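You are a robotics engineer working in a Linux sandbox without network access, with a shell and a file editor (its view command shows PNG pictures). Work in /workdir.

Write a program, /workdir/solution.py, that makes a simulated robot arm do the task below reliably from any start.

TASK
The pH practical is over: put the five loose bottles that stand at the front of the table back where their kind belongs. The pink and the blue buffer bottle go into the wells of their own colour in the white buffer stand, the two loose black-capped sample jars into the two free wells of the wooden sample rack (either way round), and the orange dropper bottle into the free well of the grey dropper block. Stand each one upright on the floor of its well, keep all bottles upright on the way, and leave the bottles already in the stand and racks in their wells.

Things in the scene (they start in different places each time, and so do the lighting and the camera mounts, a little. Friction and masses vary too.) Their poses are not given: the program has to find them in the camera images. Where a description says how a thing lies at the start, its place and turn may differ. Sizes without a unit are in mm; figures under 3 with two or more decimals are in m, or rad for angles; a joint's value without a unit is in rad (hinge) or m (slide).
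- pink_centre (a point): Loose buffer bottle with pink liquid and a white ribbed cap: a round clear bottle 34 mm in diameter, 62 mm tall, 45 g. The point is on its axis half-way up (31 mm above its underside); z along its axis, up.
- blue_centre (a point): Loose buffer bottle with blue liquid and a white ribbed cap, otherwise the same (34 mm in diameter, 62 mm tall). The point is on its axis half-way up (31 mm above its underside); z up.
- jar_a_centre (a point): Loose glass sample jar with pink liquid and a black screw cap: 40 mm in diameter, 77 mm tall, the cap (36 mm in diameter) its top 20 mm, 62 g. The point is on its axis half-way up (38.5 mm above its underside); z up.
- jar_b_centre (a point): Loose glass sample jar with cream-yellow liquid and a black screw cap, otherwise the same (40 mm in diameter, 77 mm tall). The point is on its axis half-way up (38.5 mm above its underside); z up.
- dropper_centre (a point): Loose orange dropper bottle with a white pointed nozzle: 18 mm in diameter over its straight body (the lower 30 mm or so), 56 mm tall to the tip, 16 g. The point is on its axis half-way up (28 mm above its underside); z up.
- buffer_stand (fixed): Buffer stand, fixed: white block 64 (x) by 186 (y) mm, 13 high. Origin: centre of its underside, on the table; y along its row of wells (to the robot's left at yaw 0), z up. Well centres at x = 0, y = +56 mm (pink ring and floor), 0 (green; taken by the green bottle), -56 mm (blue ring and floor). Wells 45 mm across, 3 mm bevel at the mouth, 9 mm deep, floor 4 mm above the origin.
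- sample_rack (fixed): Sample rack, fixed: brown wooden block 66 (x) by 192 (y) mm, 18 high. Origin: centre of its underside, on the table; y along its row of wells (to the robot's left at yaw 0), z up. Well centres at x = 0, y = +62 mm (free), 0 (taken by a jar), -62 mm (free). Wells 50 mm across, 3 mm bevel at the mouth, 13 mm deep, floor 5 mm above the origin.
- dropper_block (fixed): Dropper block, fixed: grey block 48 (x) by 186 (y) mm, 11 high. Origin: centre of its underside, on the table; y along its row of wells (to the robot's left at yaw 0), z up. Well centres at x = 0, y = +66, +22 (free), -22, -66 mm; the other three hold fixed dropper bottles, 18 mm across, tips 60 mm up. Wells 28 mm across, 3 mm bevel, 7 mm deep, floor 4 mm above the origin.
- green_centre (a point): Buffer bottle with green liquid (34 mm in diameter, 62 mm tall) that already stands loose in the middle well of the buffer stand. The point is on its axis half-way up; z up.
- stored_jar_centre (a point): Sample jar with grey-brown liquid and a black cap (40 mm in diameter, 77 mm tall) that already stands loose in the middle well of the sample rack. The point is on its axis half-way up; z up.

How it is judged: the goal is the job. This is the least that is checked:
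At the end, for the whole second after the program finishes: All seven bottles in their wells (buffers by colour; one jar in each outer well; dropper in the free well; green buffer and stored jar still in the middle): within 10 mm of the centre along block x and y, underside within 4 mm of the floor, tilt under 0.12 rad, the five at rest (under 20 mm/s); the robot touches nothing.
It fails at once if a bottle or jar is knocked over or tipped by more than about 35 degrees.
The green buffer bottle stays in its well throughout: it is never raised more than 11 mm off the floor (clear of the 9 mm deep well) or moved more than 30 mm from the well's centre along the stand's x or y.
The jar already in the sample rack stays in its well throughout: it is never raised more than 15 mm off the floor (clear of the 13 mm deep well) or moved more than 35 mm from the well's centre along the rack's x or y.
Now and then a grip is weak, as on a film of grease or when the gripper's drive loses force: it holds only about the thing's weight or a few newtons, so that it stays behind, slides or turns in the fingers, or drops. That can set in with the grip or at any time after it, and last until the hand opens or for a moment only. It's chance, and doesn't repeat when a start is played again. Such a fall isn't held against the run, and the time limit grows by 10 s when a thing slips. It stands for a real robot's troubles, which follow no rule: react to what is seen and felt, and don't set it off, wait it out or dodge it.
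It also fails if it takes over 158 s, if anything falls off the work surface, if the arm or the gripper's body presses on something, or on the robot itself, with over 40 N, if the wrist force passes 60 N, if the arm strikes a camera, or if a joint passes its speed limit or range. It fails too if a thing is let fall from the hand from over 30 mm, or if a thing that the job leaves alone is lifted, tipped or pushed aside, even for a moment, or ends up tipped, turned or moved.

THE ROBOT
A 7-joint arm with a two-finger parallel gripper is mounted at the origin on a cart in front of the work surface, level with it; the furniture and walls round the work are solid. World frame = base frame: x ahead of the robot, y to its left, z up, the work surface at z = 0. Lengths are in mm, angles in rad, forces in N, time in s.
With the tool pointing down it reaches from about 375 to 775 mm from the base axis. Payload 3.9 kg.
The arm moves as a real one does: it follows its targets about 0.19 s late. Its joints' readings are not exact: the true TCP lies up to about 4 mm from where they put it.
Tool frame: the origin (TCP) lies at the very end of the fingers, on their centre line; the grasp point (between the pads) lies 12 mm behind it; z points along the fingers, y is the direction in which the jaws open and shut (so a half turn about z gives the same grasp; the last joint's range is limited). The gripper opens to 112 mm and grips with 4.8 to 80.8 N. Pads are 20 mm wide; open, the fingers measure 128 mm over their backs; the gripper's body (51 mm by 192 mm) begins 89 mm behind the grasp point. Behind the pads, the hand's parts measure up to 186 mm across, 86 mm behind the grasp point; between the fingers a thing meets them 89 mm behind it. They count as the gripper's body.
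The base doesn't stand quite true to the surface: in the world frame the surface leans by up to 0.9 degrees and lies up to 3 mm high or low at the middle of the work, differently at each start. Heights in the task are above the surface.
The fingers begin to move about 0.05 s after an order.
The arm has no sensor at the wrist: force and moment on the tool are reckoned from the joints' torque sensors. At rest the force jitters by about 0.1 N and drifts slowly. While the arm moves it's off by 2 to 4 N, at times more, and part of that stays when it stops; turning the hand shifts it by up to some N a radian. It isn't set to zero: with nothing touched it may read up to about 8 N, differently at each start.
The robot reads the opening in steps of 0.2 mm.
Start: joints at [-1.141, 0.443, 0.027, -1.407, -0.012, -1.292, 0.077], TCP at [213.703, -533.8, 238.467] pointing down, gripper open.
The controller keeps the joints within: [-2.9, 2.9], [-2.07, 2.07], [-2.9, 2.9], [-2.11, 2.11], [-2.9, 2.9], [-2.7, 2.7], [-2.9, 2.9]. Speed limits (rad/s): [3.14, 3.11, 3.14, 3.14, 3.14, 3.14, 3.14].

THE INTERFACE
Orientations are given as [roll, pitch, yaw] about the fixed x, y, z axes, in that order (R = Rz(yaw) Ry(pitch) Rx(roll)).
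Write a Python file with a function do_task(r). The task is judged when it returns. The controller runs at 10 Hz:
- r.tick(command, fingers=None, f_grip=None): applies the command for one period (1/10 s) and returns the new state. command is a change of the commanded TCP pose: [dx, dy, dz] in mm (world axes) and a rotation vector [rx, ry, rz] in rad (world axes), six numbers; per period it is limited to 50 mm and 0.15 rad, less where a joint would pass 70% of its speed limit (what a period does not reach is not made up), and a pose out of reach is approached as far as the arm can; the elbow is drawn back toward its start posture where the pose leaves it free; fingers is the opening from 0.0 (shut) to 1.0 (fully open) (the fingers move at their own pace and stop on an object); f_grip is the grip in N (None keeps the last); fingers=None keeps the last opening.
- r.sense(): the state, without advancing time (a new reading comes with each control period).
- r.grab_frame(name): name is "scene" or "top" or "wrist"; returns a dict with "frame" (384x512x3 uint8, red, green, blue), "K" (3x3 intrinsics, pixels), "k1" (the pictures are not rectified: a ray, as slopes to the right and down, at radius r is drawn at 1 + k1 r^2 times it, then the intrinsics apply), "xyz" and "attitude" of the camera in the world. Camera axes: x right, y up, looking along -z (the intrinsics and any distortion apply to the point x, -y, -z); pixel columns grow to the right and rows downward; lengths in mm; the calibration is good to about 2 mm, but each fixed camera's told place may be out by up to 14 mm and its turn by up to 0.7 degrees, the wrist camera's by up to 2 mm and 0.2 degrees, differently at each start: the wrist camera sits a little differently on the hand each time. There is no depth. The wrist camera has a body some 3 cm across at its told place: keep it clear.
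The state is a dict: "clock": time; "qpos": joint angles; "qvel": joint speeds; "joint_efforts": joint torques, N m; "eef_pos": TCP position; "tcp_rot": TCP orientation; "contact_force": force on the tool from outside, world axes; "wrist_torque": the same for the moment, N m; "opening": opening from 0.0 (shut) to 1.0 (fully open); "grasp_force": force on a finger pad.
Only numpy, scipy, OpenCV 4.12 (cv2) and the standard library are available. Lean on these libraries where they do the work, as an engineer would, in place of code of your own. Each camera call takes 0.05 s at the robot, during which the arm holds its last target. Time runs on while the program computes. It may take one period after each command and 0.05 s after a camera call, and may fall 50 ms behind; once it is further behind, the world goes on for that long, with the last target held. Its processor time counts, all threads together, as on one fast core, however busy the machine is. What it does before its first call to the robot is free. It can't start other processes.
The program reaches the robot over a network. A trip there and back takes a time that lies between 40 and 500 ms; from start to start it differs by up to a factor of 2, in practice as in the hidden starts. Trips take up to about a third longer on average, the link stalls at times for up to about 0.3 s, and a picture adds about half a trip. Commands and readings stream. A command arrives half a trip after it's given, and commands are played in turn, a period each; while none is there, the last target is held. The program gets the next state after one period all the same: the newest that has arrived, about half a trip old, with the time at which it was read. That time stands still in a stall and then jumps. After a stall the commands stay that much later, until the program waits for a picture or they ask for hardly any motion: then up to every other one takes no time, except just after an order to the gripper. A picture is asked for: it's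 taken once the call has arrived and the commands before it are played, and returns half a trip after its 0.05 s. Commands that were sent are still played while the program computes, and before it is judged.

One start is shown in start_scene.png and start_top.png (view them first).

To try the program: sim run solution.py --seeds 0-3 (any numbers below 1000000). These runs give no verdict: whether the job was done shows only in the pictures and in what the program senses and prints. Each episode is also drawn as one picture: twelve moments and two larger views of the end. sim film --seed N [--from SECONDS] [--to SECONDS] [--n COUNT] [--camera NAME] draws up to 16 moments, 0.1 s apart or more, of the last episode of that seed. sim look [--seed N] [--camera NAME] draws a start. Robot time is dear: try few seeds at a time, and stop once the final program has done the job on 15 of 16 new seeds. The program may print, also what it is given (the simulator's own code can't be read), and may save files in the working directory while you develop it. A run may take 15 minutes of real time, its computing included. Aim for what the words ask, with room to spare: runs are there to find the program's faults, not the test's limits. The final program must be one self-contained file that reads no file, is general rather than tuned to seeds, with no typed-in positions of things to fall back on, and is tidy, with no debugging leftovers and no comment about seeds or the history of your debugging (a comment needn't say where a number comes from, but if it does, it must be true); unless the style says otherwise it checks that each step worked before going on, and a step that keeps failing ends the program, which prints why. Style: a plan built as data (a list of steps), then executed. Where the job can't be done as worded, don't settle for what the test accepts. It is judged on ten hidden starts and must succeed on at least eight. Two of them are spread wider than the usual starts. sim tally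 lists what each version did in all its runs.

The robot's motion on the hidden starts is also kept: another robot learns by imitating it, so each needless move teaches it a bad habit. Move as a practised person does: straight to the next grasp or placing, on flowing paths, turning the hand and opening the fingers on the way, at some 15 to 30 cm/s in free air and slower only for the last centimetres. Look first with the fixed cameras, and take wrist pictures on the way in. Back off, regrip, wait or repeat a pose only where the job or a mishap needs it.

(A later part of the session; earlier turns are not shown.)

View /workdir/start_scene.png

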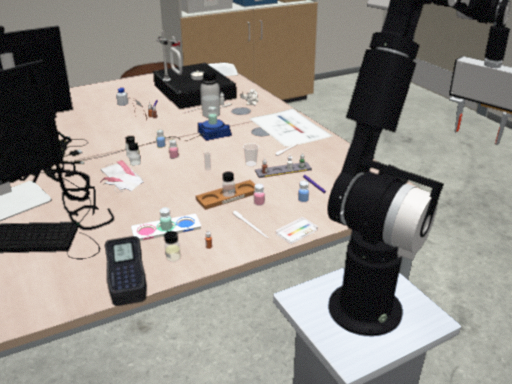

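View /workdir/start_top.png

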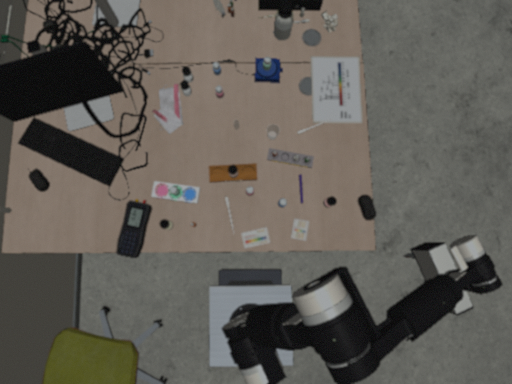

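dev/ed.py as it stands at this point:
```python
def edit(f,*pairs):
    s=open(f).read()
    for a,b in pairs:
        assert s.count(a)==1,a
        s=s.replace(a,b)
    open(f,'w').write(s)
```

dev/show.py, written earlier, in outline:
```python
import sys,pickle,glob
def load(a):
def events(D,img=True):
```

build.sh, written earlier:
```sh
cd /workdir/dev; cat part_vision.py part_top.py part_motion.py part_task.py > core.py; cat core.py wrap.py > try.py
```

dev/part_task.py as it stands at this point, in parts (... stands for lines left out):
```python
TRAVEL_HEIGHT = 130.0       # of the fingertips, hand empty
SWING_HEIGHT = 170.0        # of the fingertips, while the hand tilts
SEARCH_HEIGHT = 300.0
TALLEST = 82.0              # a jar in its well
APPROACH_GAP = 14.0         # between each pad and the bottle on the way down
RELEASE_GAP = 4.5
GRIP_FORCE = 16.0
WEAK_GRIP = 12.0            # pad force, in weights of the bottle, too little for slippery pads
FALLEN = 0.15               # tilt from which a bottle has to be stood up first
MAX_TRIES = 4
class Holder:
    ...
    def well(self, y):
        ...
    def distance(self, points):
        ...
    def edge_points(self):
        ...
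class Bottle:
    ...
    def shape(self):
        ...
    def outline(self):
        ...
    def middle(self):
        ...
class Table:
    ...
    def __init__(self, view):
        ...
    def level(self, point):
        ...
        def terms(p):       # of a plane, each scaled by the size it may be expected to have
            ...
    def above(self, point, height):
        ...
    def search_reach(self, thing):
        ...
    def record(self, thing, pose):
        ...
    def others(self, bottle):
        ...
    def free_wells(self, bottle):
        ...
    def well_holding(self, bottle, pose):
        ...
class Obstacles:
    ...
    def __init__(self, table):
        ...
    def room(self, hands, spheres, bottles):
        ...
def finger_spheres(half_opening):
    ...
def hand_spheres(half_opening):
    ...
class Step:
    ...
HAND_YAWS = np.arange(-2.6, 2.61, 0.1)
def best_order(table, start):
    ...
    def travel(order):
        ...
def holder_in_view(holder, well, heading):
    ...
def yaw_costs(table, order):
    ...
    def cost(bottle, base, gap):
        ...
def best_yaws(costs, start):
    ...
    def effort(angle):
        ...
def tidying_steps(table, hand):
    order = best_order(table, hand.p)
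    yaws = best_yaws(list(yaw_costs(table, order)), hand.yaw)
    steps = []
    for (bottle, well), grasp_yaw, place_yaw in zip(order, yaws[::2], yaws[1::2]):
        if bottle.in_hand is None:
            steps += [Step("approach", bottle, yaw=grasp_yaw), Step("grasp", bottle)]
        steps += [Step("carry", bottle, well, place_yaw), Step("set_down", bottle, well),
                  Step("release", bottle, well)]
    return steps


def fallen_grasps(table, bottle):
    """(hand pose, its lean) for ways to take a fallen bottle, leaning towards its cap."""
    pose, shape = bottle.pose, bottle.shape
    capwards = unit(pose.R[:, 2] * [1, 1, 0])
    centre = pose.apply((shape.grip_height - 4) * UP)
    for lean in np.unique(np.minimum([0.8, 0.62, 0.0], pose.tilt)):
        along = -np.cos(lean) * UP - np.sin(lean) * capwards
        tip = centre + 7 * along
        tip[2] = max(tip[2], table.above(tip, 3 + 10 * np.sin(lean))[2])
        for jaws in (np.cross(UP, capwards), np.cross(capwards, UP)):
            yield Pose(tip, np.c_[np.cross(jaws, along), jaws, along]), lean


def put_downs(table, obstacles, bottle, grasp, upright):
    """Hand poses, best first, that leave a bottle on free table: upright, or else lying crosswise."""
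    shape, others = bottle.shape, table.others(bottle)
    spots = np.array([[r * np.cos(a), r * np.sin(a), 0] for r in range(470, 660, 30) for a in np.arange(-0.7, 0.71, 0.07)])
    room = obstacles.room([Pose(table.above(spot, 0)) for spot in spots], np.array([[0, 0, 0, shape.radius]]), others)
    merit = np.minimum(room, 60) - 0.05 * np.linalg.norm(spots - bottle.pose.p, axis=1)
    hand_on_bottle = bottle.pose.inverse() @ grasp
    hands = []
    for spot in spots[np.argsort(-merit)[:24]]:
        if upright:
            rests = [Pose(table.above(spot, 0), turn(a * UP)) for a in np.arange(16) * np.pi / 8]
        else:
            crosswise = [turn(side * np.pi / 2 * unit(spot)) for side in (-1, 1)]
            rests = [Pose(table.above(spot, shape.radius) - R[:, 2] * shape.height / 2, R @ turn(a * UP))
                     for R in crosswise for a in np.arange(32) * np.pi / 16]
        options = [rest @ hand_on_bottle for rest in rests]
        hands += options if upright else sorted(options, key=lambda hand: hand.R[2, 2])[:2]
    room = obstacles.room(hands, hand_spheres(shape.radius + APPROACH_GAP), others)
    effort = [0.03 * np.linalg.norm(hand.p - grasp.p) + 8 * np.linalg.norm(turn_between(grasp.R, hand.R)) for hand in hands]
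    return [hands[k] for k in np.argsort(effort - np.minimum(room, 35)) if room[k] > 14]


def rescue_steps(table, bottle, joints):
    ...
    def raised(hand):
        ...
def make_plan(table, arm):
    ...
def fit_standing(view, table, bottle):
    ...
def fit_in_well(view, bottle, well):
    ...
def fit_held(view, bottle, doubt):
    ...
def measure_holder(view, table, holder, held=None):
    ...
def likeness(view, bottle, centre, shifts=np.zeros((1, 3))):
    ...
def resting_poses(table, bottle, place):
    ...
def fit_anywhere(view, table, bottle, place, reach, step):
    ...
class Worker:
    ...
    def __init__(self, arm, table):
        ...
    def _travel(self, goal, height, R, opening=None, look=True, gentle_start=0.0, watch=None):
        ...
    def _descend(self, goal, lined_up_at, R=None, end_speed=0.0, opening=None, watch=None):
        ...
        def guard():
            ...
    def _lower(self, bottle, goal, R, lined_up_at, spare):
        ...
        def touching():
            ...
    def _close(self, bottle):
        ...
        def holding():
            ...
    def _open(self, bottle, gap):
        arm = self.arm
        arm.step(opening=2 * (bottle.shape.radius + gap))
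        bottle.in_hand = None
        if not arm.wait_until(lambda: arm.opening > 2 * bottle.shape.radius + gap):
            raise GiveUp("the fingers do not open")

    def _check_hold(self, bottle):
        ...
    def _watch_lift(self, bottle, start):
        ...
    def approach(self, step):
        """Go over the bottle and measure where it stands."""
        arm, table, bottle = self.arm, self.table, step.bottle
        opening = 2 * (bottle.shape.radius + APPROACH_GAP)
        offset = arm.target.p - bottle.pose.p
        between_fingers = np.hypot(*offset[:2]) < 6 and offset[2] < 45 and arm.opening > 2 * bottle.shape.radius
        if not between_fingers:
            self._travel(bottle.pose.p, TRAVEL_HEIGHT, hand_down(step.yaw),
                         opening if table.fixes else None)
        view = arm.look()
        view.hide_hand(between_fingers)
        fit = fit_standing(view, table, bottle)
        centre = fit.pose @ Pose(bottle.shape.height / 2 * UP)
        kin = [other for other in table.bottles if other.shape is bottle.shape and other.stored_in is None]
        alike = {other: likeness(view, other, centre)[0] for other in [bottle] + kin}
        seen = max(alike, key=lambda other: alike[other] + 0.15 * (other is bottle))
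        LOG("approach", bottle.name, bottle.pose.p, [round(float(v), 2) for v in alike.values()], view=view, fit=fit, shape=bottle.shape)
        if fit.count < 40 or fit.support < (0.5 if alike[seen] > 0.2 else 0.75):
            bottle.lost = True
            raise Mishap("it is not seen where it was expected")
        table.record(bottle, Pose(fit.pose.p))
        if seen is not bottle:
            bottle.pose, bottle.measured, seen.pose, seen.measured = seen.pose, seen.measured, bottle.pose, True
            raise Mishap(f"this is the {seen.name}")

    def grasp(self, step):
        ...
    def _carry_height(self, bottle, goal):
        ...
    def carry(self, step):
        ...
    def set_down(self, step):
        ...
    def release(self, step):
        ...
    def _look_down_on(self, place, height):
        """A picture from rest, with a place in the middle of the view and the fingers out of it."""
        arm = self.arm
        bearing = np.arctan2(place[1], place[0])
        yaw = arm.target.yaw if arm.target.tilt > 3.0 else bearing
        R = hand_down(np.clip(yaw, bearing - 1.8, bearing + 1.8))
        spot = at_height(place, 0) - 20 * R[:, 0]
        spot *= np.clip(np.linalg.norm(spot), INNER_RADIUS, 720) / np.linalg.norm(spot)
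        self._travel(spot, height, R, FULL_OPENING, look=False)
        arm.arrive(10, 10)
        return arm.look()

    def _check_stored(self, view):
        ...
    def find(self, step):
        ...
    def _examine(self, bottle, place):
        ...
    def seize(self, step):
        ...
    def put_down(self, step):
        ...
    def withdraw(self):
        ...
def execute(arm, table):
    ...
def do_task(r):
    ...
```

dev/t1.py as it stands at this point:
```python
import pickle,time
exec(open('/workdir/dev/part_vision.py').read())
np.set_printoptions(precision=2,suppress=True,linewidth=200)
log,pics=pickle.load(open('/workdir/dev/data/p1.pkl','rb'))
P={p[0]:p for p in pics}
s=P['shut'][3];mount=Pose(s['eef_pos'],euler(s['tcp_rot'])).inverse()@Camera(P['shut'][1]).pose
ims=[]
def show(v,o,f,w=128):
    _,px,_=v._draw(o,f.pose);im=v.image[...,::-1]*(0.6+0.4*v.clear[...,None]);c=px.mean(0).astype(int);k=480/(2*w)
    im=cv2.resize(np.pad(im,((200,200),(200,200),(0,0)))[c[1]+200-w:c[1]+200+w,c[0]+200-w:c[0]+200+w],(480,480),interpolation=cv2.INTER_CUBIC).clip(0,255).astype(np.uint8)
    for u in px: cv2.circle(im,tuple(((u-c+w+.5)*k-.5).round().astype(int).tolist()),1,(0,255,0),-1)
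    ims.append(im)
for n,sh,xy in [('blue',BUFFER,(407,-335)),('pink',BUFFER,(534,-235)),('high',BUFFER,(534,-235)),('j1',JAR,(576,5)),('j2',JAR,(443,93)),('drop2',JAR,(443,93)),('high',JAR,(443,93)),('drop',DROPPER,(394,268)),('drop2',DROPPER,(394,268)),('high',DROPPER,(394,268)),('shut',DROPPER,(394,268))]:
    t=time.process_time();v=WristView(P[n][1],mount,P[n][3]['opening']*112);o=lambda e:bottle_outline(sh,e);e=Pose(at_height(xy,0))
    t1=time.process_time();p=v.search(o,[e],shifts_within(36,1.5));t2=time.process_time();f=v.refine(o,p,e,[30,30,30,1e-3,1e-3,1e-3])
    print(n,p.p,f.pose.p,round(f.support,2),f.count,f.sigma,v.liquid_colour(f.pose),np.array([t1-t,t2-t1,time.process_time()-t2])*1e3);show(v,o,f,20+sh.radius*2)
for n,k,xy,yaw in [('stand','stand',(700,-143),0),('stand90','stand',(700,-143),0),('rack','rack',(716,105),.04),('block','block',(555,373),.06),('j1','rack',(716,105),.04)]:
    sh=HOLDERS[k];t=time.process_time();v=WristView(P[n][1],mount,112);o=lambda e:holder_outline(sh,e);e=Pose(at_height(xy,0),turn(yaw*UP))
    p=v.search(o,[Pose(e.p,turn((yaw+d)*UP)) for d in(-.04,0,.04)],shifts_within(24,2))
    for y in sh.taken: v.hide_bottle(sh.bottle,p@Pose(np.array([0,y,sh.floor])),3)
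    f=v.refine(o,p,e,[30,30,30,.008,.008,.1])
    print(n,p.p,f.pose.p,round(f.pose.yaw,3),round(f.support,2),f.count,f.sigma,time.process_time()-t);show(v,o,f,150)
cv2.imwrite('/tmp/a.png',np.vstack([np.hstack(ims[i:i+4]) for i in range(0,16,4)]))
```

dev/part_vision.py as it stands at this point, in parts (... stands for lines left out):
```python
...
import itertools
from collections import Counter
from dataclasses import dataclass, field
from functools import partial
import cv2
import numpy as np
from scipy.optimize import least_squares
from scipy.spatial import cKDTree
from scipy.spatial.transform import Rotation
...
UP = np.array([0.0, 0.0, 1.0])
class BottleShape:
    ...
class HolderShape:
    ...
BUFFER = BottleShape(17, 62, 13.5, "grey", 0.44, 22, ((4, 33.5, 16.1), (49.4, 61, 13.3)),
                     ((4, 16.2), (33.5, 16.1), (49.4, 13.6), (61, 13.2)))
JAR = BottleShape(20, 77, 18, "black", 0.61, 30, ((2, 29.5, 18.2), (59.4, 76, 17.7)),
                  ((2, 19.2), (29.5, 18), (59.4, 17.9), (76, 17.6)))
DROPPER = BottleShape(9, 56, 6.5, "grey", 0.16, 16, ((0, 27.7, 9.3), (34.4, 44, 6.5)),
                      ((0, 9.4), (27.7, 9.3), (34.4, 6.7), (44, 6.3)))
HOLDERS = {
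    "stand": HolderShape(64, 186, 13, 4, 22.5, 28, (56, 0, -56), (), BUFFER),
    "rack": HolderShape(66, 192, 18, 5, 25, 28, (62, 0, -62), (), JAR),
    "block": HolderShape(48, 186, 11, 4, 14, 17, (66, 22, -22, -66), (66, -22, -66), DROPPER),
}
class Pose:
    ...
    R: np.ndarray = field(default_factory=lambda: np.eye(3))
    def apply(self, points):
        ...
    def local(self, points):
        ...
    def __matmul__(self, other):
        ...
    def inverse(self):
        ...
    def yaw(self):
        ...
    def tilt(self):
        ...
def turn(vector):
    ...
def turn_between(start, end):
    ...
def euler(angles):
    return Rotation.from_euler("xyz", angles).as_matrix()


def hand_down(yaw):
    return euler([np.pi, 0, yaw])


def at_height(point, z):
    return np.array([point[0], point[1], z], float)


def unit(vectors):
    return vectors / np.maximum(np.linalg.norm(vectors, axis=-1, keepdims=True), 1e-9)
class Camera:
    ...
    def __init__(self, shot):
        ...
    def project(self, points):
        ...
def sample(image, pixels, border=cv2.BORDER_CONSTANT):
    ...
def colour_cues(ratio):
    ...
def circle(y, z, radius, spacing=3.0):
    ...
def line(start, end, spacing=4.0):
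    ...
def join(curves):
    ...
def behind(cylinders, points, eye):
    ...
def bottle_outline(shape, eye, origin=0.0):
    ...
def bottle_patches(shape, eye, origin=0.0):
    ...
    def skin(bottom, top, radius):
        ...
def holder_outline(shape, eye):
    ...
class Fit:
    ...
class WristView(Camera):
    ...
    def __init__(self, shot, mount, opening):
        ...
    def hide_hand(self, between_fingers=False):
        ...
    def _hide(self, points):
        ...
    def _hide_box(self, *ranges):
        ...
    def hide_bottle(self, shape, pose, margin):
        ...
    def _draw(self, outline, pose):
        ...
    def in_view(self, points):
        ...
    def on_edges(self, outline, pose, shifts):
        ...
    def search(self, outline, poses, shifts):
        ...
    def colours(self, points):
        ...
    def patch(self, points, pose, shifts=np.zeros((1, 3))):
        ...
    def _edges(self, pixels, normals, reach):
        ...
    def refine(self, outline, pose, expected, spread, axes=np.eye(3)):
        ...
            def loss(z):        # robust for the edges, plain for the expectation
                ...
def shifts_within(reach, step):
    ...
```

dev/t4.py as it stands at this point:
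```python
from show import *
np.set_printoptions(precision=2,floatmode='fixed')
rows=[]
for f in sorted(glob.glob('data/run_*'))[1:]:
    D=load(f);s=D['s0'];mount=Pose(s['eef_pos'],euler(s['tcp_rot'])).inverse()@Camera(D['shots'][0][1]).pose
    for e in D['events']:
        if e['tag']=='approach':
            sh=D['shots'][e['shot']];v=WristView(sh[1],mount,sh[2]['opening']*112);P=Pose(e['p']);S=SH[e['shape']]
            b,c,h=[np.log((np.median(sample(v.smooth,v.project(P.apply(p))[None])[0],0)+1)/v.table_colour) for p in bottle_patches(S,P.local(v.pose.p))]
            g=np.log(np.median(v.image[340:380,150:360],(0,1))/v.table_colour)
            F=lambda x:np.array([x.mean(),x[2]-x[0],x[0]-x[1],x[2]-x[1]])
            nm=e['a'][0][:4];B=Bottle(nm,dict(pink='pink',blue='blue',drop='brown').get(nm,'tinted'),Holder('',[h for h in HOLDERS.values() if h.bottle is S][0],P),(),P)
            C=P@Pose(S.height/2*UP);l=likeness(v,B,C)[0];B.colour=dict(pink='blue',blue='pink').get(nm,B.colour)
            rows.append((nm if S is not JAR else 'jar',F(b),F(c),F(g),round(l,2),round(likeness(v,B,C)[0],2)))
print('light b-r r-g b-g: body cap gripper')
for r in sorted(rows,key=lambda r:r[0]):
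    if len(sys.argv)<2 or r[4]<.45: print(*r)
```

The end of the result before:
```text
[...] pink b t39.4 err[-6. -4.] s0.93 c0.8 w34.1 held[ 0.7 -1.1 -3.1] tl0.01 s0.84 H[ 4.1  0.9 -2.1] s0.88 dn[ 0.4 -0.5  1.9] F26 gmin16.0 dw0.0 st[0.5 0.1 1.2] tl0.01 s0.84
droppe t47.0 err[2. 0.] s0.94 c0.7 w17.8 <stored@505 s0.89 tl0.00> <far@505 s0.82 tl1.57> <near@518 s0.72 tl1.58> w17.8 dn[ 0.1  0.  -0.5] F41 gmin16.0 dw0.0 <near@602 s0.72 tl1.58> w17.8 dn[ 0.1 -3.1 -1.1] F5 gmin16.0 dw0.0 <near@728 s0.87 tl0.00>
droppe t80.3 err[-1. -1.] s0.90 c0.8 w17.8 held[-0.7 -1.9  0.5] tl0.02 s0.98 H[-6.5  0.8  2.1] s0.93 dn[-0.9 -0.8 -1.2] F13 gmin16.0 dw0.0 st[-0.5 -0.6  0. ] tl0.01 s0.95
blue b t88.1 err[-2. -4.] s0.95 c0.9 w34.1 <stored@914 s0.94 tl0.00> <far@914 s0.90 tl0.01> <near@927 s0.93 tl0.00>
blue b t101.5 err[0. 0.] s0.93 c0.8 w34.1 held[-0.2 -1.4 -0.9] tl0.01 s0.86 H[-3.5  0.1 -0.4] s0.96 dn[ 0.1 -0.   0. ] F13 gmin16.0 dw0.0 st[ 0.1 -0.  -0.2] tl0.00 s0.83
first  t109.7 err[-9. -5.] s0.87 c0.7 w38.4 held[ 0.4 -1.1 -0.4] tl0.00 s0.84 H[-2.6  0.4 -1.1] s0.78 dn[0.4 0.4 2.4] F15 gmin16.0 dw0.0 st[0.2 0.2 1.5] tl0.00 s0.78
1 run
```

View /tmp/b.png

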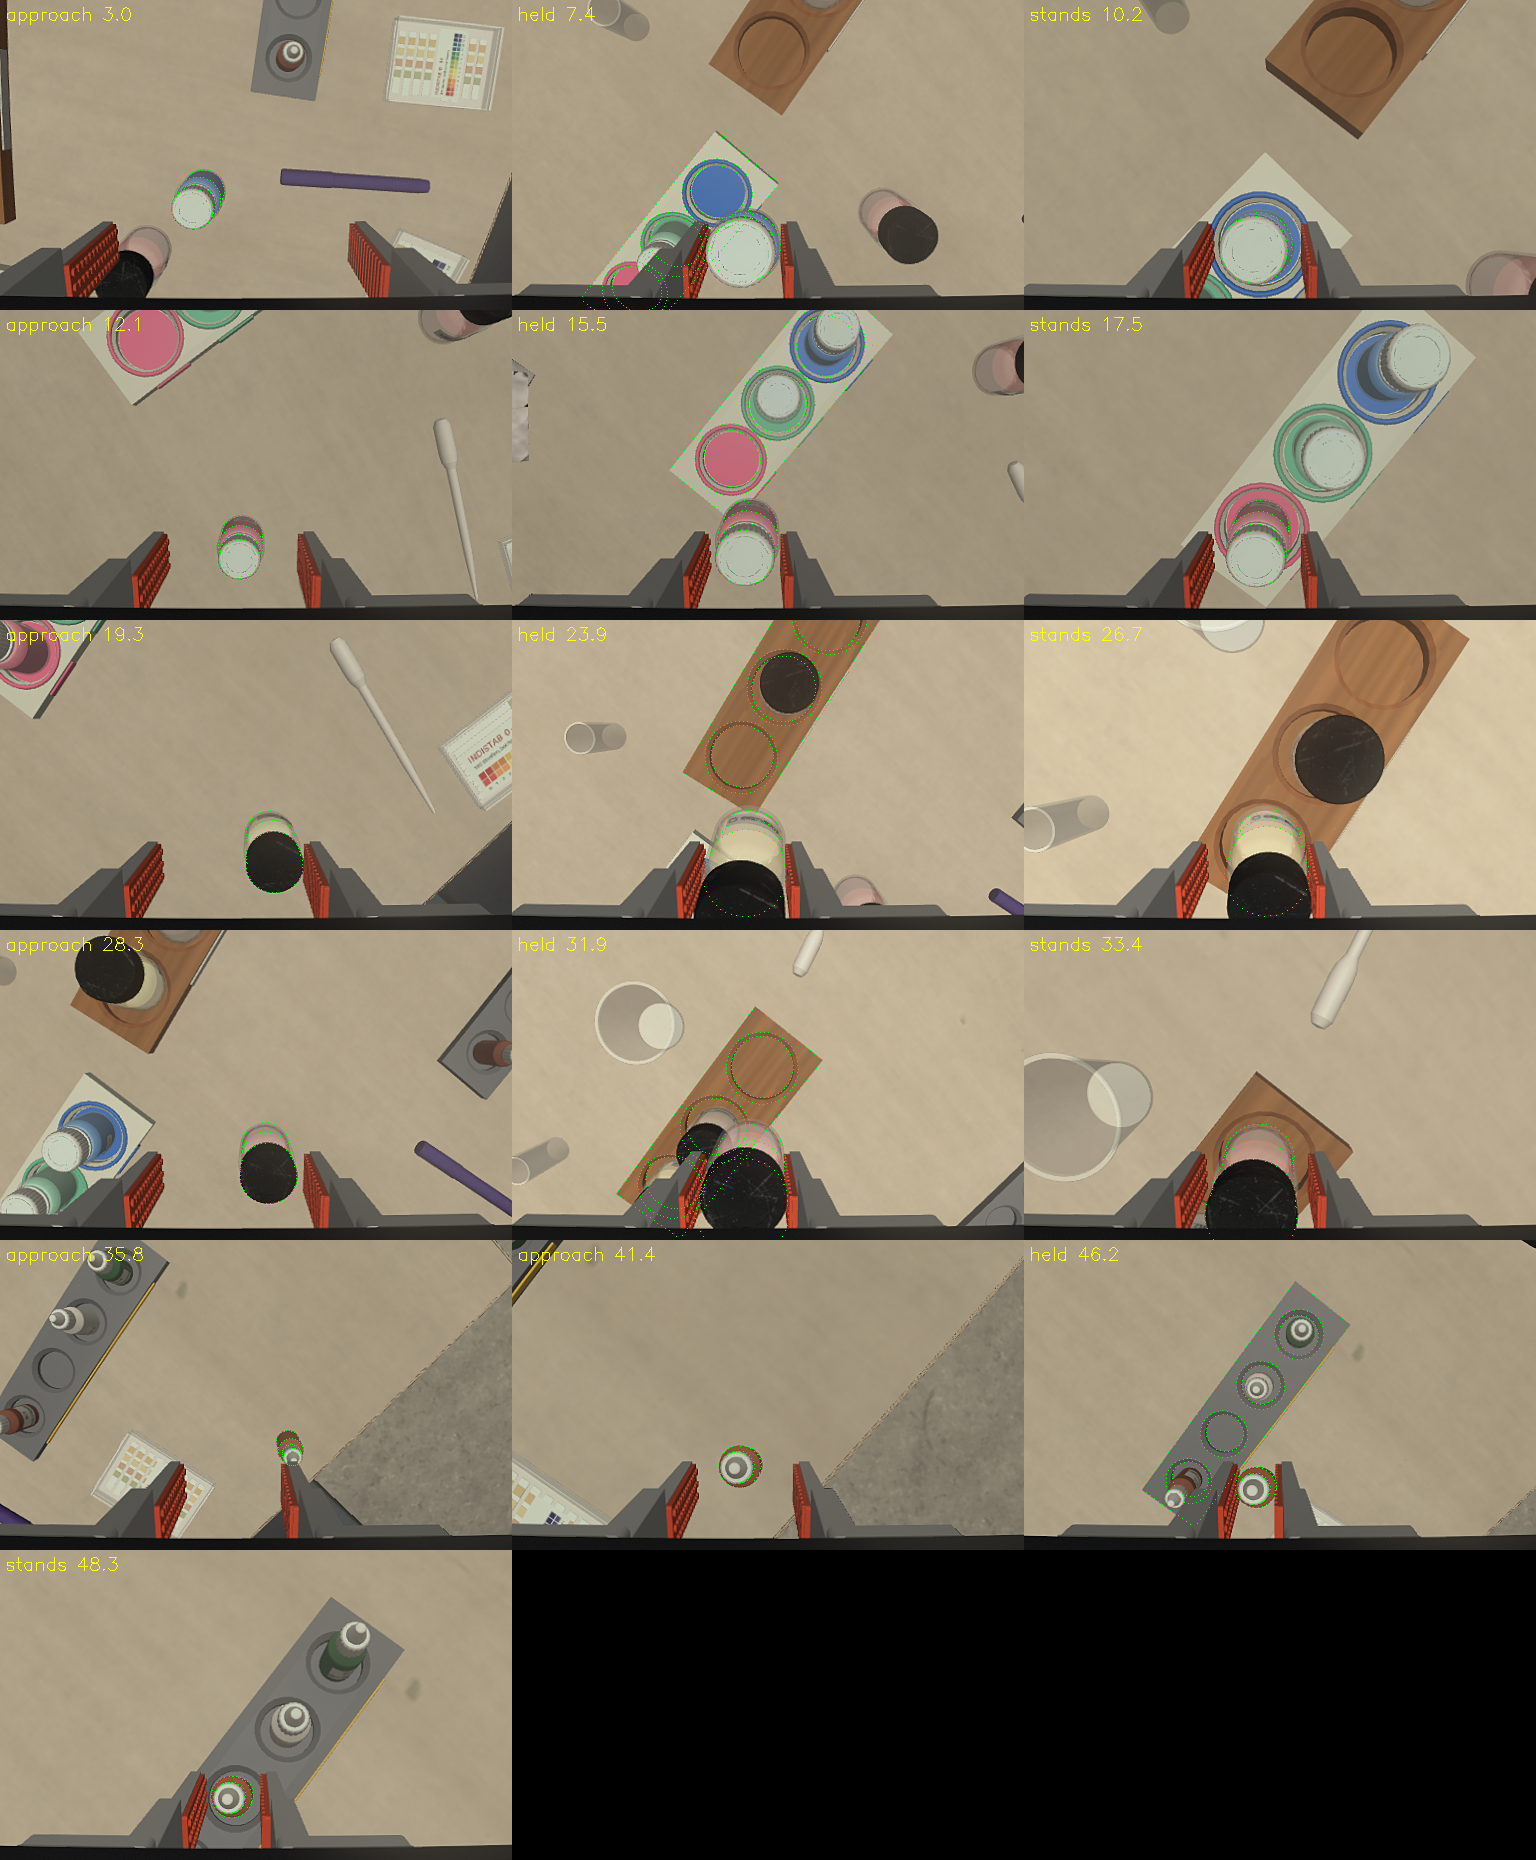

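```bash
cd /workdir/dev; python3 show.py -1 518 730 | awk 'NR%3==0 || /order|down|creep|grasp/ || ($1>578 && $1<592)' | cut -c1-130
```

View /tmp/a.png

```text
518 57.70 [ 507.  -107.8  141.4] v  24 err [-0.6 -0.4 -1.5] F [-0.3 -0.4 -2.8] op 112.0 g 0.0 order 34
520 57.90 [ 511.9 -108.2  157.1] v  95 err [ -6.5  -1.9 -17. ] F [-0.3 -1.1 -2.5] op 94.5 g 0.0 
523 58.19 [ 515.7 -108.5  169.2] v  15 err [ -5.4  -3.7 -12.1] F [-1.2 -1.1 -2.8] op 58.0 g 0.0 
526 58.50 [ 515.7 -108.5  165.1] v  41 err [-2.1 -3.6  2.1] F [-0.2 -1.1 -2.8] op 34.1 g 0.0 
529 58.80 [ 515.7 -108.5  116. ] v 189 err [ 1.7 -2.5 44.4] F [-0.3 -1.3 -1.8] op 34.1 g 0.0 
532 59.10 [ 515.7 -108.5   59.3] v 189 err [ 0.7 -2.6 51.3] F [-0.2 -0.  -3.7] op 34.1 g 0.0 
535 59.40 [ 515.7 -108.5   11.8] v 119 err [ 1.3 -0.  42.6] F [ 0.7 -2.3 -1.4] op 34.1 g 0.0 
538 59.70 [ 515.7 -108.5    2.2] v   0 err [ 0.4  0.5 10. ] F [-0.4 -0.1 -2.4] op 34.1 g 0.0 
541 60.00 [ 515.7 -108.5    2.2] v   0 err [ 0.3 -0.4  1.5] F [-0.1 -0.7 -2.1] op 34.1 g 0.0 
542 60.10 [ 515.7 -108.5    2.2] v   0 err [ 0.4 -0.4  1.3] F [-0.6 -0.5 -2.3] op 34.1 g 0.0 order 0
544 60.30 [ 515.7 -108.5    2.2] v   0 err [ 0.2 -0.3  0.9] F [-1.2 -1.1 -1.6] op 17.8 g 17.1  grasp
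547 60.60 [ 515.7 -108.5   26.8] v 135 err [  0.   -0.2 -23.8] F [ 0.8 -1.1 -0.1] op 17.8 g 16.0 
550 60.90 [ 515.7 -108.5   92.8] v 203 err [ -2.7   0.8 -58.5] F [-0.3 -2.2 -3.6] op 17.8 g 16.0 
553 61.20 [ 515.7 -108.5  126.8] v  68 err [ -0.8   0.8 -32.1] F [ 1.2 -1.7 -2.7] op 17.8 g 16.0 
556 61.50 [518.1 -97.5 138. ] v 107 err [ -2.7 -11.1 -12.6] F [-0.7 -2.2 -2.4] op 17.8 g 16.0 
559 61.80 [525.2 -64.8 164.2] v 107 err [ -6.4 -27.5 -21.6] F [-1.3 -0.2 -3.1] op 17.8 g 16.0 
562 62.10 [526.7 -58.1 169.5] v   0 err [-0.9 -8.4 -3.2] F [-0.5  0.4 -2.1] op 17.8 g 16.0 
565 62.40 [526.7 -58.1 152.5] v 127 err [ 0.2 -2.4 19.8] F [ 0.3 -0.6 -2.6] op 17.8 g 16.0 
568 62.70 [526.7 -58.1  94.4] v 195 err [ 1.4 -0.9 51.3] F [-0.7 -2.7 -3. ] op 17.8 g 16.0 
571 63.00 [526.7 -58.1  36.4] v 190 err [ 1.6  1.2 53. ] F [-0.4  0.4 -1.7] op 17.8 g 16.0 
574 63.30 [526.7 -58.1   7.6] v  46 err [ 1.   1.2 27.3] F [ 0.2 -0.5 -4.4] op 17.8 g 16.0  creep
577 63.60 [526.7 -58.1   3.7] v  13 err [0.2 0.2 6.2] F [ 0.8 -3.1 -2.2] op 17.8 g 16.0 
579 63.80 [526.7 -58.1   3.1] v   0 err [ 0.3 -0.   3. ] F [ 0.4 -2.8 -2.1] op 17.8 g 16.0 
580 63.90 [526.7 -58.1   3.1] v   0 err [0.2 0.1 1.7] F [-0.1 -2.2 -2.4] op 17.8 g 16.0 
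581 64.00 [526.7 -58.1   3.1] v   0 err [0.1 0.2 1. ] F [-0.6 -2.1 -2.3] op 17.8 g 16.0 
582 64.10 [526.7 -58.1   1.8] v  13 err [0.1 0.4 2.1] F [-0.6 -2.2 -2.3] op 17.8 g 16.0 
583 64.20 [526.7 -58.1   1.1] v   7 err [0.1 0.1 2.7] F [-0.7 -2.1 -1.7] op 17.8 g 16.0 
584 64.30 [526.7 -58.1   1.1] v   0 err [0.1 0.  2.5] F [-1.6 -0.9  7.5] op 17.8 g 16.0  down
585 64.40 [526.7 -58.1   1.1] v   0 err [0.2 0.1 2.4] F [-2.7 -0.4 12.8] op 17.8 g 16.0 order 46
586 64.50 [526.7 -58.1   1.1] v   0 err [ 0.7 -0.1  1.8] F [ 0.9 -2.8 -2.2] op 21.3 g 0.0 
587 64.60 [526.7 -58.1   1.1] v   0 err [-0.  -0.1  0.7] F [-0.5 -2.1 -2.7] op 32.2 g 0.0 
588 64.70 [526.7 -58.1   4.8] v  38 err [-2.   0.  -3.3] F [-14.    4.4  29.7] op 43.1 g 15.5 
589 64.80 [526.7 -58.1  15.9] v 111 err [ -3.1   0.2 -14.2] F [-15.5   3.5  38.9] op 45.5 g 19.9 
590 64.90 [526.7 -58.1  34.3] v 184 err [ -3.3   0.2 -32.5] F [-8.7  1.4 20. ] op 45.7 g 10.6 
591 65.00 [526.7 -58.1  59.7] v 254 err [ -3.4   0.2 -55.3] F [ 0.2 -2.2 -2.9] op 45.9 g 0.0 
592 65.10 [526.7 -58.1  84. ] v 243 err [ -5.1   0.3 -67.4] F [-0.3 -0.4 -4.1] op 45.9 g 0.0 
595 65.40 [526.7 -58.1 130.5] v 111 err [ -1.8   0.3 -48.7] F [-1.6 -1.  -1.1] op 45.9 g 0.0 
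598 65.70 [527.2 -55.6 139.5] v  25 err [ -1.9  -2.9 -13.1] F [-0.8 -1.1 -3.5] op 45.9 g 0.0 order 112
601 66.00 [527.6 -53.9 139.5] v   0 err [ 0.8 -3.1  0.3] F [ 0.5 -1.1 -4.4] op 72.9 g 0.0  anywhere near
602 66.55 [527.6 -53.9 140.5] v  10 err [ 0.1 -0.8 -0.5] F [ 0.2 -1.1 -2.8] op 112.0 g 0.0 order 34
604 66.75 [527.9 -54.2 148.4] v  49 err [-0.4  1.3 -7.7] F [-0.8 -0.5 -4.4] op 94.5 g 0.0 
607 67.05 [528.4 -54.6 164.1] v  41 err [ -3.7   2.  -15.6] F [-0.4 -0.9 -4.9] op 57.1 g 0.0 
610 67.35 [528.6 -54.8 169.5] v   8 err [-2.3 -0.1 -3.4] F [ 1.1 -0.8 -2.7] op 34.1 g 0.0 
613 67.65 [528.6 -54.8 165.7] v  39 err [-1.  -1.   5.1] F [-1.  -2.4 -4.1] op 34.1 g 0.0 
616 67.95 [528.6 -54.8 118.3] v 184 err [ 1.9 -0.5 43.6] F [-0.2 -2.2 -2.7] op 34.1 g 0.0 
619 68.25 [528.6 -54.8  63.1] v 184 err [ 0.7 -0.4 48.9] F [-0.7 -2.4 -3.4] op 34.1 g 0.0 
622 68.55 [528.6 -54.8  17.5] v 113 err [ 0.6 -0.4 39.7] F [-0.2 -2.2 -3.6] op 34.1 g 0.0 
625 68.85 [528.6 -54.8   8.3] v   0 err [-0.1 -0.2  8.9] F [ 0.3 -2.6 -4. ] op 34.1 g 0.0 
628 69.15 [528.6 -54.8   8.3] v   0 err [0.6 0.  1.6] F [ 0.5 -3.  -3.9] op 34.1 g 0.0 
629 69.25 [528.6 -54.8   8.3] v   0 err [0.9 0.2 1.5] F [ 0.4 -3.1 -4.1] op 34.1 g 0.0 order 0
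631 69.45 [528.6 -54.8   8.3] v   0 err [0.5 0.  1.1] F [-0.7 -3.  -3.2] op 17.8 g 16.0  grasp
634 69.75 [528.6 -54.8  31.8] v 128 err [  0.4  -0.  -22.5] F [-0.4 -2.3  2.2] op 17.5 g 16.0 
637 70.05 [528.6 -54.8  94.7] v 194 err [ -2.6   1.1 -63.2] F [-1.5 -2.  -5. ] op 17.5 g 16.0 
640 70.35 [528.6 -54.8 127.2] v  65 err [ -0.7   1.  -36.2] F [ 0.6 -0.1 -2.8] op 17.5 g 16.0 
643 70.65 [528.6 -54.4 130.4] v   5 err [-0.2 -1.5 -5.6] F [ 0.9 -3.3 -3.2] op 17.5 g 16.0 
646 70.95 [528.6 -52.4 135.1] v  22 err [ 0.  -2.8 -3.8] F [-0.6 -2.3 -1.5] op 17.5 g 16.0 
649 71.25 [528.6 -48.8 143.7] v  36 err [ 0.6 -4.8 -7.7] F [-1.  -1.4 -3. ] op 17.5 g 16.0 
652 71.55 [528.7 -44.7 153.5] v  33 err [-0.5 -5.5 -9.4] F [ 0.3 -1.8 -3.1] op 17.5 g 16.0 
655 71.85 [528.7 -41.6 161. ] v  24 err [ 2.6 -3.7 -2.8] F [-1.1 -2.7 -0.7] op 17.5 g 16.0 
658 72.15 [528.7 -39.4 166.2] v  16 err [-0.4 -1.9 -2.3] F [-1.1 -1.1 -0.2] op 17.5 g 16.0 
661 72.45 [528.7 -38.3 168.9] v   6 err [ 0.3 -0.2 -0.1] F [-0.6 -0.5 -2.4] op 17.5 g 16.0 
664 72.75 [528.7 -38.  169.6] v   0 err [0.6 0.8 1.6] F [-0.7 -0.3 -1.9] op 17.5 g 16.0 
667 73.05 [528.7 -38.  153.4] v 121 err [ 0.2 -0.3 17. ] F [-0.8  0.  -0.1] op 17.5 g 16.0 
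670 73.35 [528.7 -38.   96.9] v 190 err [ 2.4  0.5 57.6] F [-1.  -0.8 -0.4] op 17.5 g 16.0 
673 73.65 [528.7 -38.   40.7] v 183 err [ 0.6 -0.5 59.7] F [ 0.1  0.8 -2.3] op 17.5 g 16.0 
676 73.95 [528.7 -38.   13.1] v  44 err [-0.  -1.5 33.5] F [-1.1 -1.4 -1.1] op 17.5 g 16.0  creep
679 74.25 [528.7 -38.    9.2] v  13 err [-1.3 -0.1  7.1] F [-0.6  0.4 -1.9] op 17.5 g 16.0 
682 74.55 [528.7 -38.    8.6] v   0 err [0.6 1.3 1.2] F [-1.4  0.2 -0.8] op 17.5 g 16.0 
685 74.85 [528.7 -38.    6.6] v   0 err [ 0.2 -1.3  2.2] F [-0.7  1.2 -2.2] op 17.5 g 16.0 
687 75.05 [528.7 -38.    6.6] v   0 err [ 0.1 -3.1  1.9] F [-1.4  1.2  3.5] op 17.5 g 16.0  down
688 75.15 [528.7 -38.    6.6] v   0 err [ 0.1 -3.   2. ] F [-0.8 -0.4  3.8] op 17.5 g 16.0 order 46
691 75.45 [528.7 -38.    6.6] v   0 err [ 0.5 -1.4  1.2] F [-0.1 -0.9  3.1] op 40.3 g 2.3 
694 75.75 [528.7 -38.   38.5] v 177 err [ -0.1  -0.8 -30.7] F [-0.1 -2.   1.5] op 45.9 g 1.5 
697 76.05 [528.7 -38.  105.4] v 191 err [  1.5   1.3 -68.4] F [-1.2 -0.1 -3.1] op 45.9 g 0.0 
700 76.35 [528.7 -38.  137.4] v  64 err [  1.1   0.6 -37.3] F [-0.2  0.9 -1.8] op 45.9 g 0.0 
702 76.55 [528.4 -37.9 139.6] v   3 err [ -0.1  -0.5 -12.4] F [-0.4 -0.2 -2.6] op 45.9 g 0.0 order 112
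703 76.65 [528.1 -37.9 139.6] v   3 err [ 0.5 -0.4 -5.2] F [-0.8 -0.9 -1.3] op 46.9 g 0.0 
706 76.95 [526.3 -37.8 139.6] v   8 err [ 1.3 -0.4  0.9] F [-0.8  0.4 -2.3] op 81.2 g 0.0 
709 77.25 [522.8 -37.6 139.6] v  14 err [3.5 0.9 1.9] F [ 0.6 -0.4 -2.6] op 111.3 g 0.0 
712 77.54 [518.2 -37.3 139.6] v  15 err [4.6 0.6 1.5] F [-0.2  0.4 -2.2] op 112.0 g 0.0 
715 77.85 [514.4 -37.1 139.6] v  12 err [4.3 0.1 1.8] F [-0.9  1.3 -2.4] op 112.0 g 0.0 
718 78.15 [511.5 -36.9 139.6] v   8 err [ 0.7 -0.6  0.6] F [-0.6 -1.1 -3.6] op 112.0 g 0.0 
721 78.45 [509.7 -36.8 139.6] v   5 err [-0.1 -0.8 -0.2] F [ 1.1  0.1 -3.5] op 112.0 g 0.0 
724 78.75 [509.  -36.7 139.6] v   2 err [ 0.3 -0.8  4.5] F [ 0.5  0.7 -2.9] op 112.0 g 0.0 
727 79.05 [508.8 -36.7 139.6] v   0 err [-0.  -0.9  4.5] F [ 0.2  1.2 -2.7] op 112.0 g 0.0  anywhere near
728 79.62 [509.6 -36.9 139.1] v  10 err [-0.8 -0.4  1.2] F [-0.1  2.4 -2.9] op 112.0 g 0.0 order 46
```

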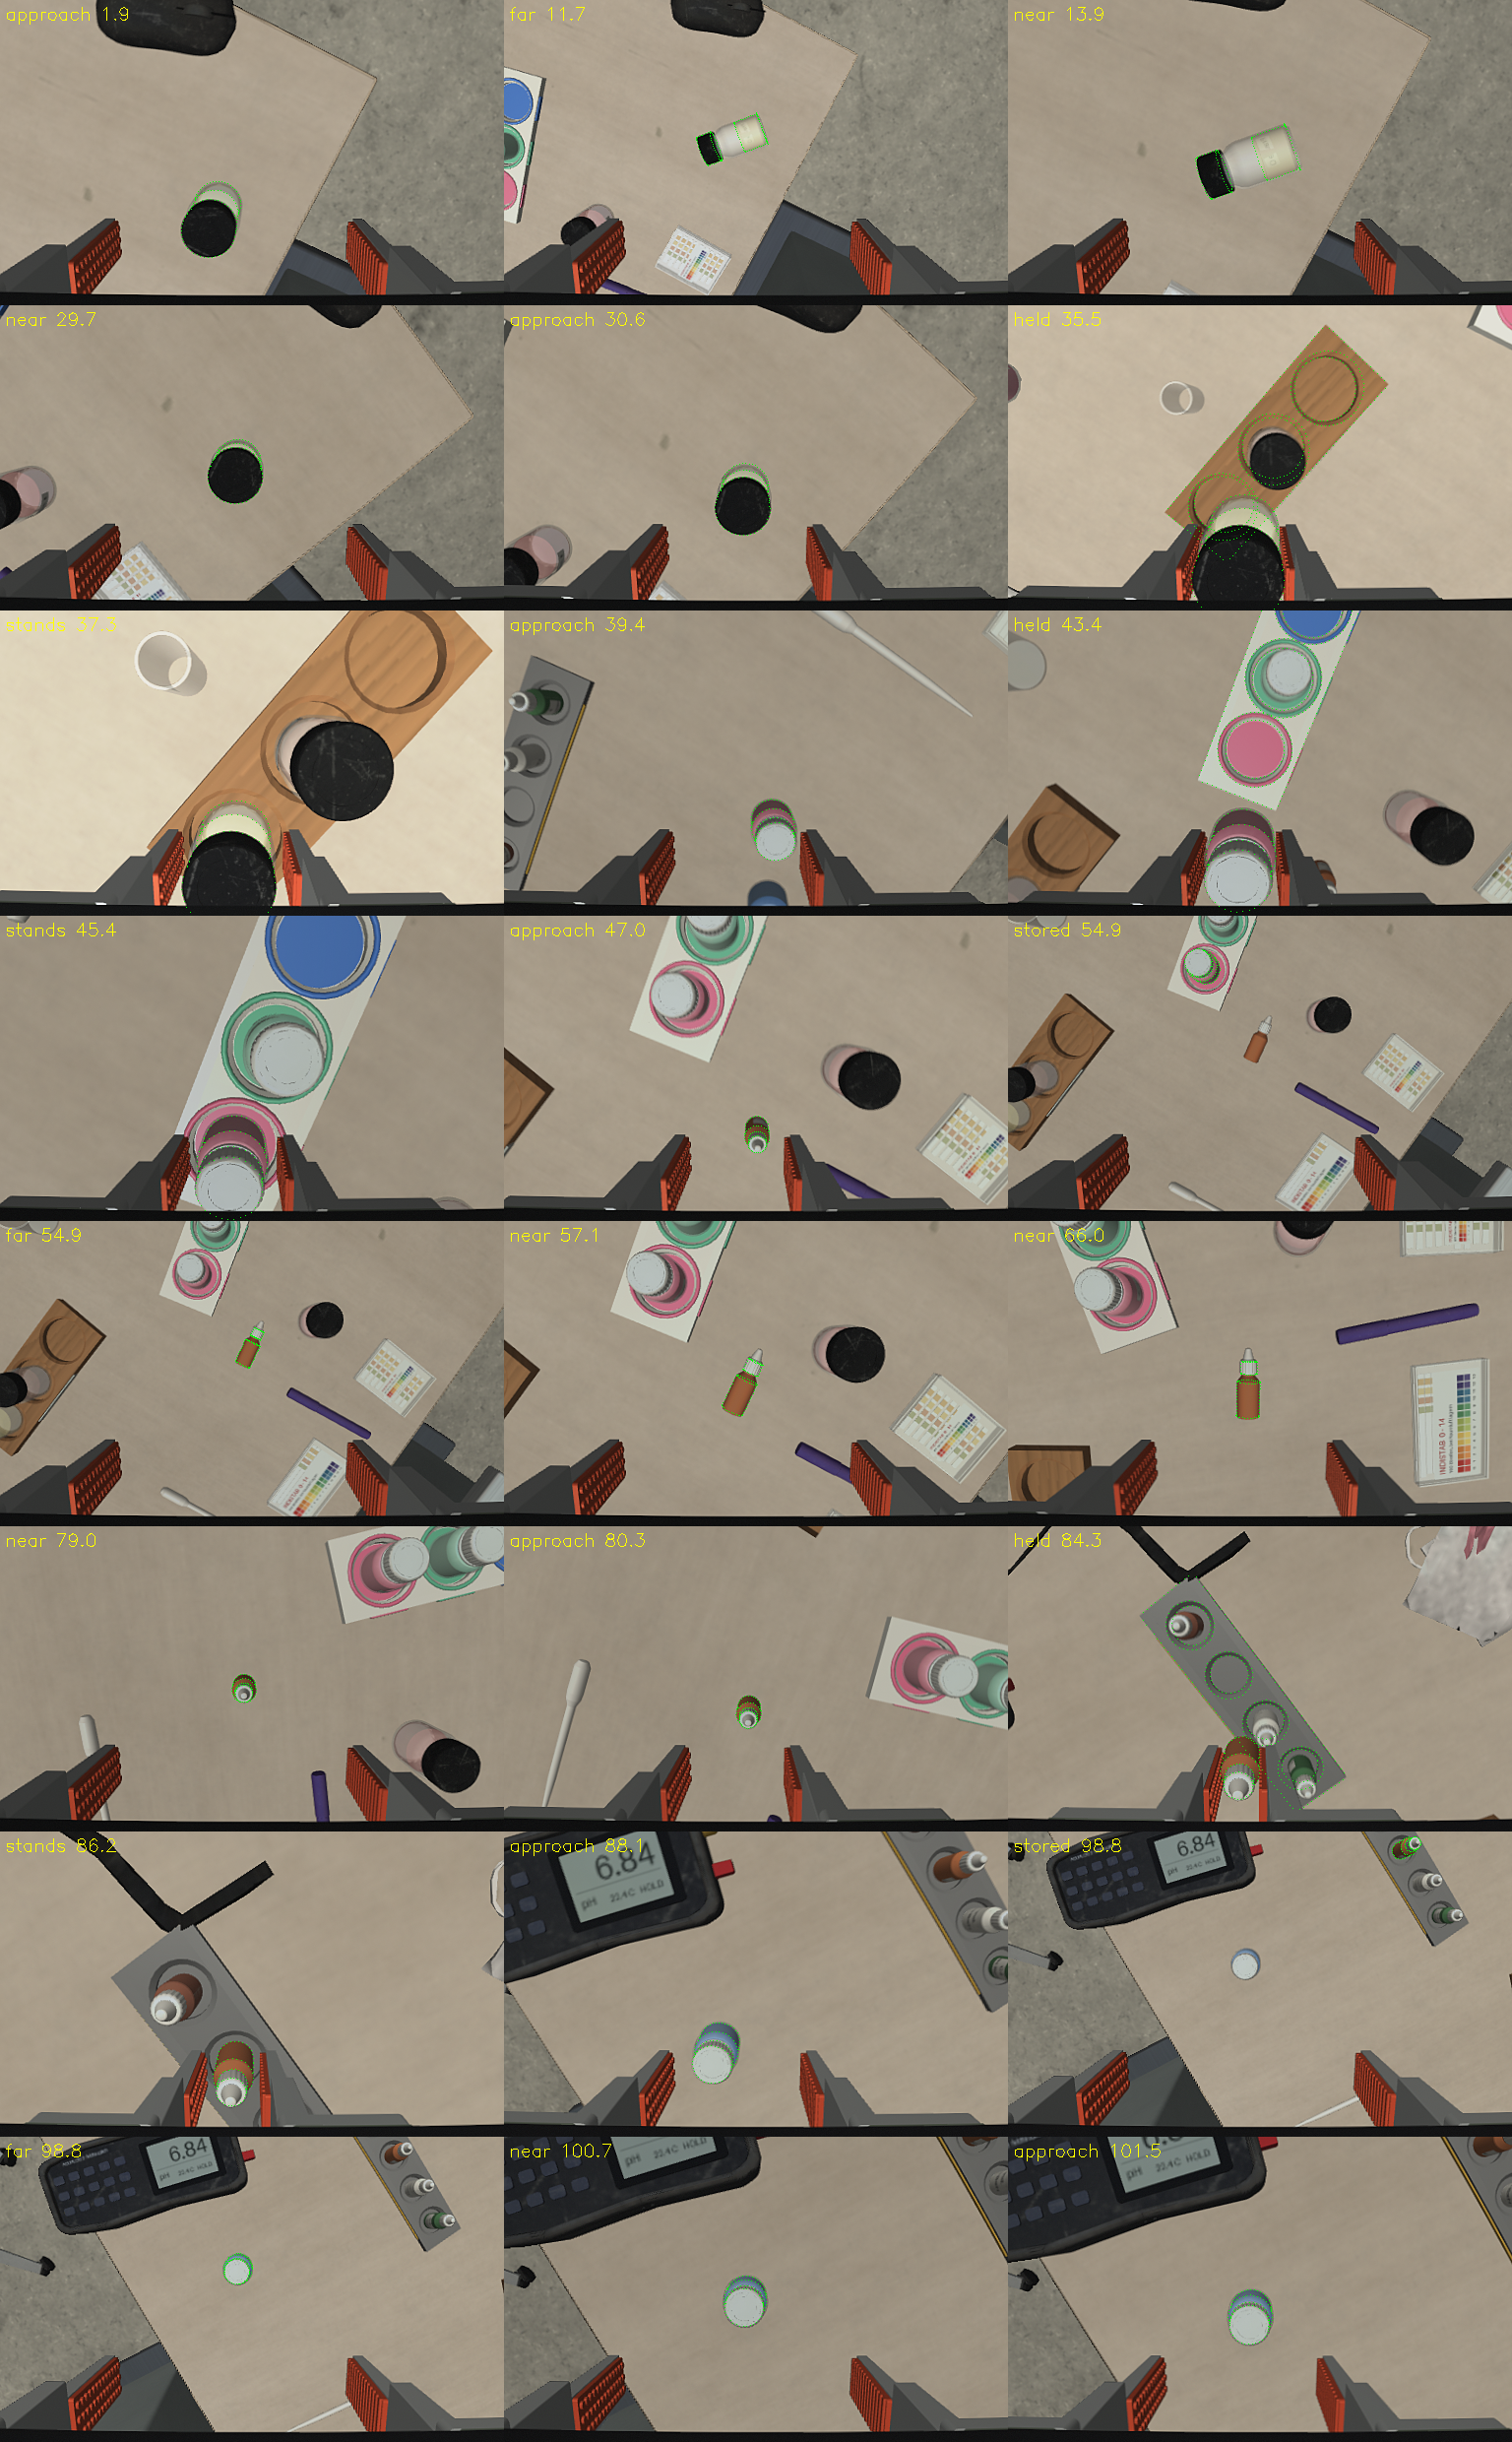

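```bash
cd /workdir/dev; python3 - <<'E'
from ed import edit
s=open('part_task.py').read()
a=s.index("    hand_on_bottle = ");b=s.index("    room = obstacles.room(hands, hand_spheres(shape.radius + APPROACH_GAP)")
s=s[:a]+'''    hand_on_bottle = bottle.pose.inverse() @ grasp

    def held_as(axis, jaws):
        """The bottle's orientation with its axis and the jaws pointing as given."""
        before, after = (np.c_[a, j, np.cross(a, j)] for a, j in ((bottle.pose.R[:, 2], grasp.R[:, 1]), (axis, jaws)))
        return after @ before.T @ bottle.pose.R

    hands = []
    for spot in spots[np.argsort(-merit)[:24]]:
        if upright:
            rests = [Pose(table.above(spot, 0), held_as(UP, hand_down(a)[:, 1])) for a in np.arange(16) * np.pi / 8]
        else:
            side = np.sign(np.cross(UP, bottle.pose.R[:, 2]) @ grasp.R[:, 1])
            rests = [Pose(table.above(spot, shape.radius) - axis * shape.height / 2, held_as(axis, side * np.cross(UP, axis)))
                     for axis in (np.cross(UP, unit(spot)), np.cross(unit(spot), UP))]
        hands += [rest @ hand_on_bottle for rest in rests]
'''+s[b:]
open('part_task.py','w').write(s)
edit('part_task.py',("pose.apply((shape.grip_height - 4) * UP)","pose.apply(shape.grip_height * UP)"),
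("        yaw = arm.target.yaw if arm.target.tilt > 3.0 else bearing\n        R = hand_down(np.clip(yaw, bearing","        R = hand_down(np.clip(jaws_yaw(arm.target.R), bearing"),
("arm.opening > 2 * bottle.shape.radius\n        if not between","arm.opening > 2 * bottle.shape.radius\n        if not between"),
("best_yaws(list(yaw_costs(table, order)), hand.yaw)","best_yaws(list(yaw_costs(table, order)), jaws_yaw(hand.R))"),
("table.above(tip, 3 + 10","table.above(tip, 3.5 + 10"))
edit('part_vision.py',("def at_height(",'''def jaws_yaw(R):
    """The yaw at which a hand pointing down has its jaws the same way as at `R`."""
    return np.arctan2(R[0, 1], -R[1, 1])


def at_height('''))
E
sh build.sh; cat > t5.py <<'E'
from show import *
import time
# every recorded in-hand picture, refitted
for f in sorted(glob.glob('data/run_*'))[1:]:
    D=load(f);s=D['s0'];mount=Pose(s['eef_pos'],euler(s['tcp_rot'])).inverse()@Camera(D['shots'][0][1]).pose
    for e in D['events']:
        if e['tag']=='held' and e['shape'] in sys.argv[1:]:
            sh=D['shots'][e['shot']];v=WristView(sh[1],mount,sh[2]['opening']*112);S=SH[e['shape']];v.hide_hand(True)
            nm=e['a'][0][:4];B=Bottle(nm,dict(pink='pink',blue='blue',drop='brown').get(nm,'tinted'),Holder('',[h for h in HOLDERS.values() if h.bottle is S][0],None),(),None)
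            B.in_hand=Pose(e['a'][1],hand_down(0));t=time.process_time();fit=fit_held(v,B,4 if e['t']<8 else 1.5);t=time.process_time()-t;h=v.hand.inverse()@fit.pose
            print(f[-10:-4],nm,'%.0f'%e['t'],h.p-e['a'][1],'tilt %.2f sup %.2f n %d t %.2f'%(np.pi-h.tilt,fit.support,fit.count,t),getattr(fit,'dbg',''))
E
OMP_NUM_THREADS=1 python3 t5.py JAR
```

```text
086842 firs 19 [-0.5 -1.4 -1.9] tilt 0.02 sup 0.86 n 86 t 0.01 
086842 seco 27 [-0.6 -0.5 -1.3] tilt 0.02 sup 0.88 n 86 t 0.01 
967671 seco 13 [ 0.9 -1.3 -0.8] tilt 0.01 sup 0.81 n 86 t 0.01 
877107 seco 19 [ 1.  -2.  -1.2] tilt 0.00 sup 0.88 n 86 t 0.01 
877107 firs 26 [ 0.6 -0.9 -1.3] tilt 0.02 sup 0.84 n 82 t 0.01 
541220 seco 27 [ 0.5 -1.4 -1.3] tilt 0.01 sup 0.84 n 87 t 0.01 
541220 firs 34 [ 0.3 -1.6 -0.9] tilt 0.01 sup 0.85 n 87 t 0.01 
473701 seco 14 [ 2.  -1.2 -1.7] tilt 0.01 sup 0.68 n 87 t 0.01 
473701 firs 38 [ 1.6 -1.3 -1.1] tilt 0.01 sup 0.82 n 87 t 0.01 
226377 seco 6 [ 1.1 -2.   0.2] tilt 0.02 sup 0.73 n 86 t 0.10 
226377 firs 20 [-0.5 -1.9  0.4] tilt 0.01 sup 0.79 n 86 t 0.01 
860332 seco 13 [ 0.2 -1.  -1.1] tilt 0.01 sup 0.90 n 88 t 0.01 
860332 firs 19 [-0.1 -2.1 -0.5] tilt 0.01 sup 0.81 n 88 t 0.01 
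620032 seco 13 [ 1.4 -0.9 -1.3] tilt 0.01 sup 0.78 n 87 t 0.01 
620032 firs 35 [ 1.3 -0.7 -1.6] tilt 0.01 sup 0.85 n 87 t 0.01 
095245 seco 20 [ 1.1 -0.  -1.3] tilt 0.03 sup 0.88 n 88 t 0.01 
095245 firs 37 [ 0.3 -1.1 -0.8] tilt 0.01 sup 0.92 n 87 t 0.01 
015991 seco 24 [ 1.1 -1.5 -0.4] tilt 0.01 sup 0.68 n 87 t 0.01 
015991 firs 32 [-3.7 -1.8  9.8] tilt 0.07 sup 0.75 n 80 t 0.10 
854958 seco 36 [-0.6 -1.3 -1.5] tilt 0.02 sup 0.80 n 87 t 0.01 
854958 firs 113 [ 0.5 -1.  -0.1] tilt 0.00 sup 0.78 n 87 t 0.01
```

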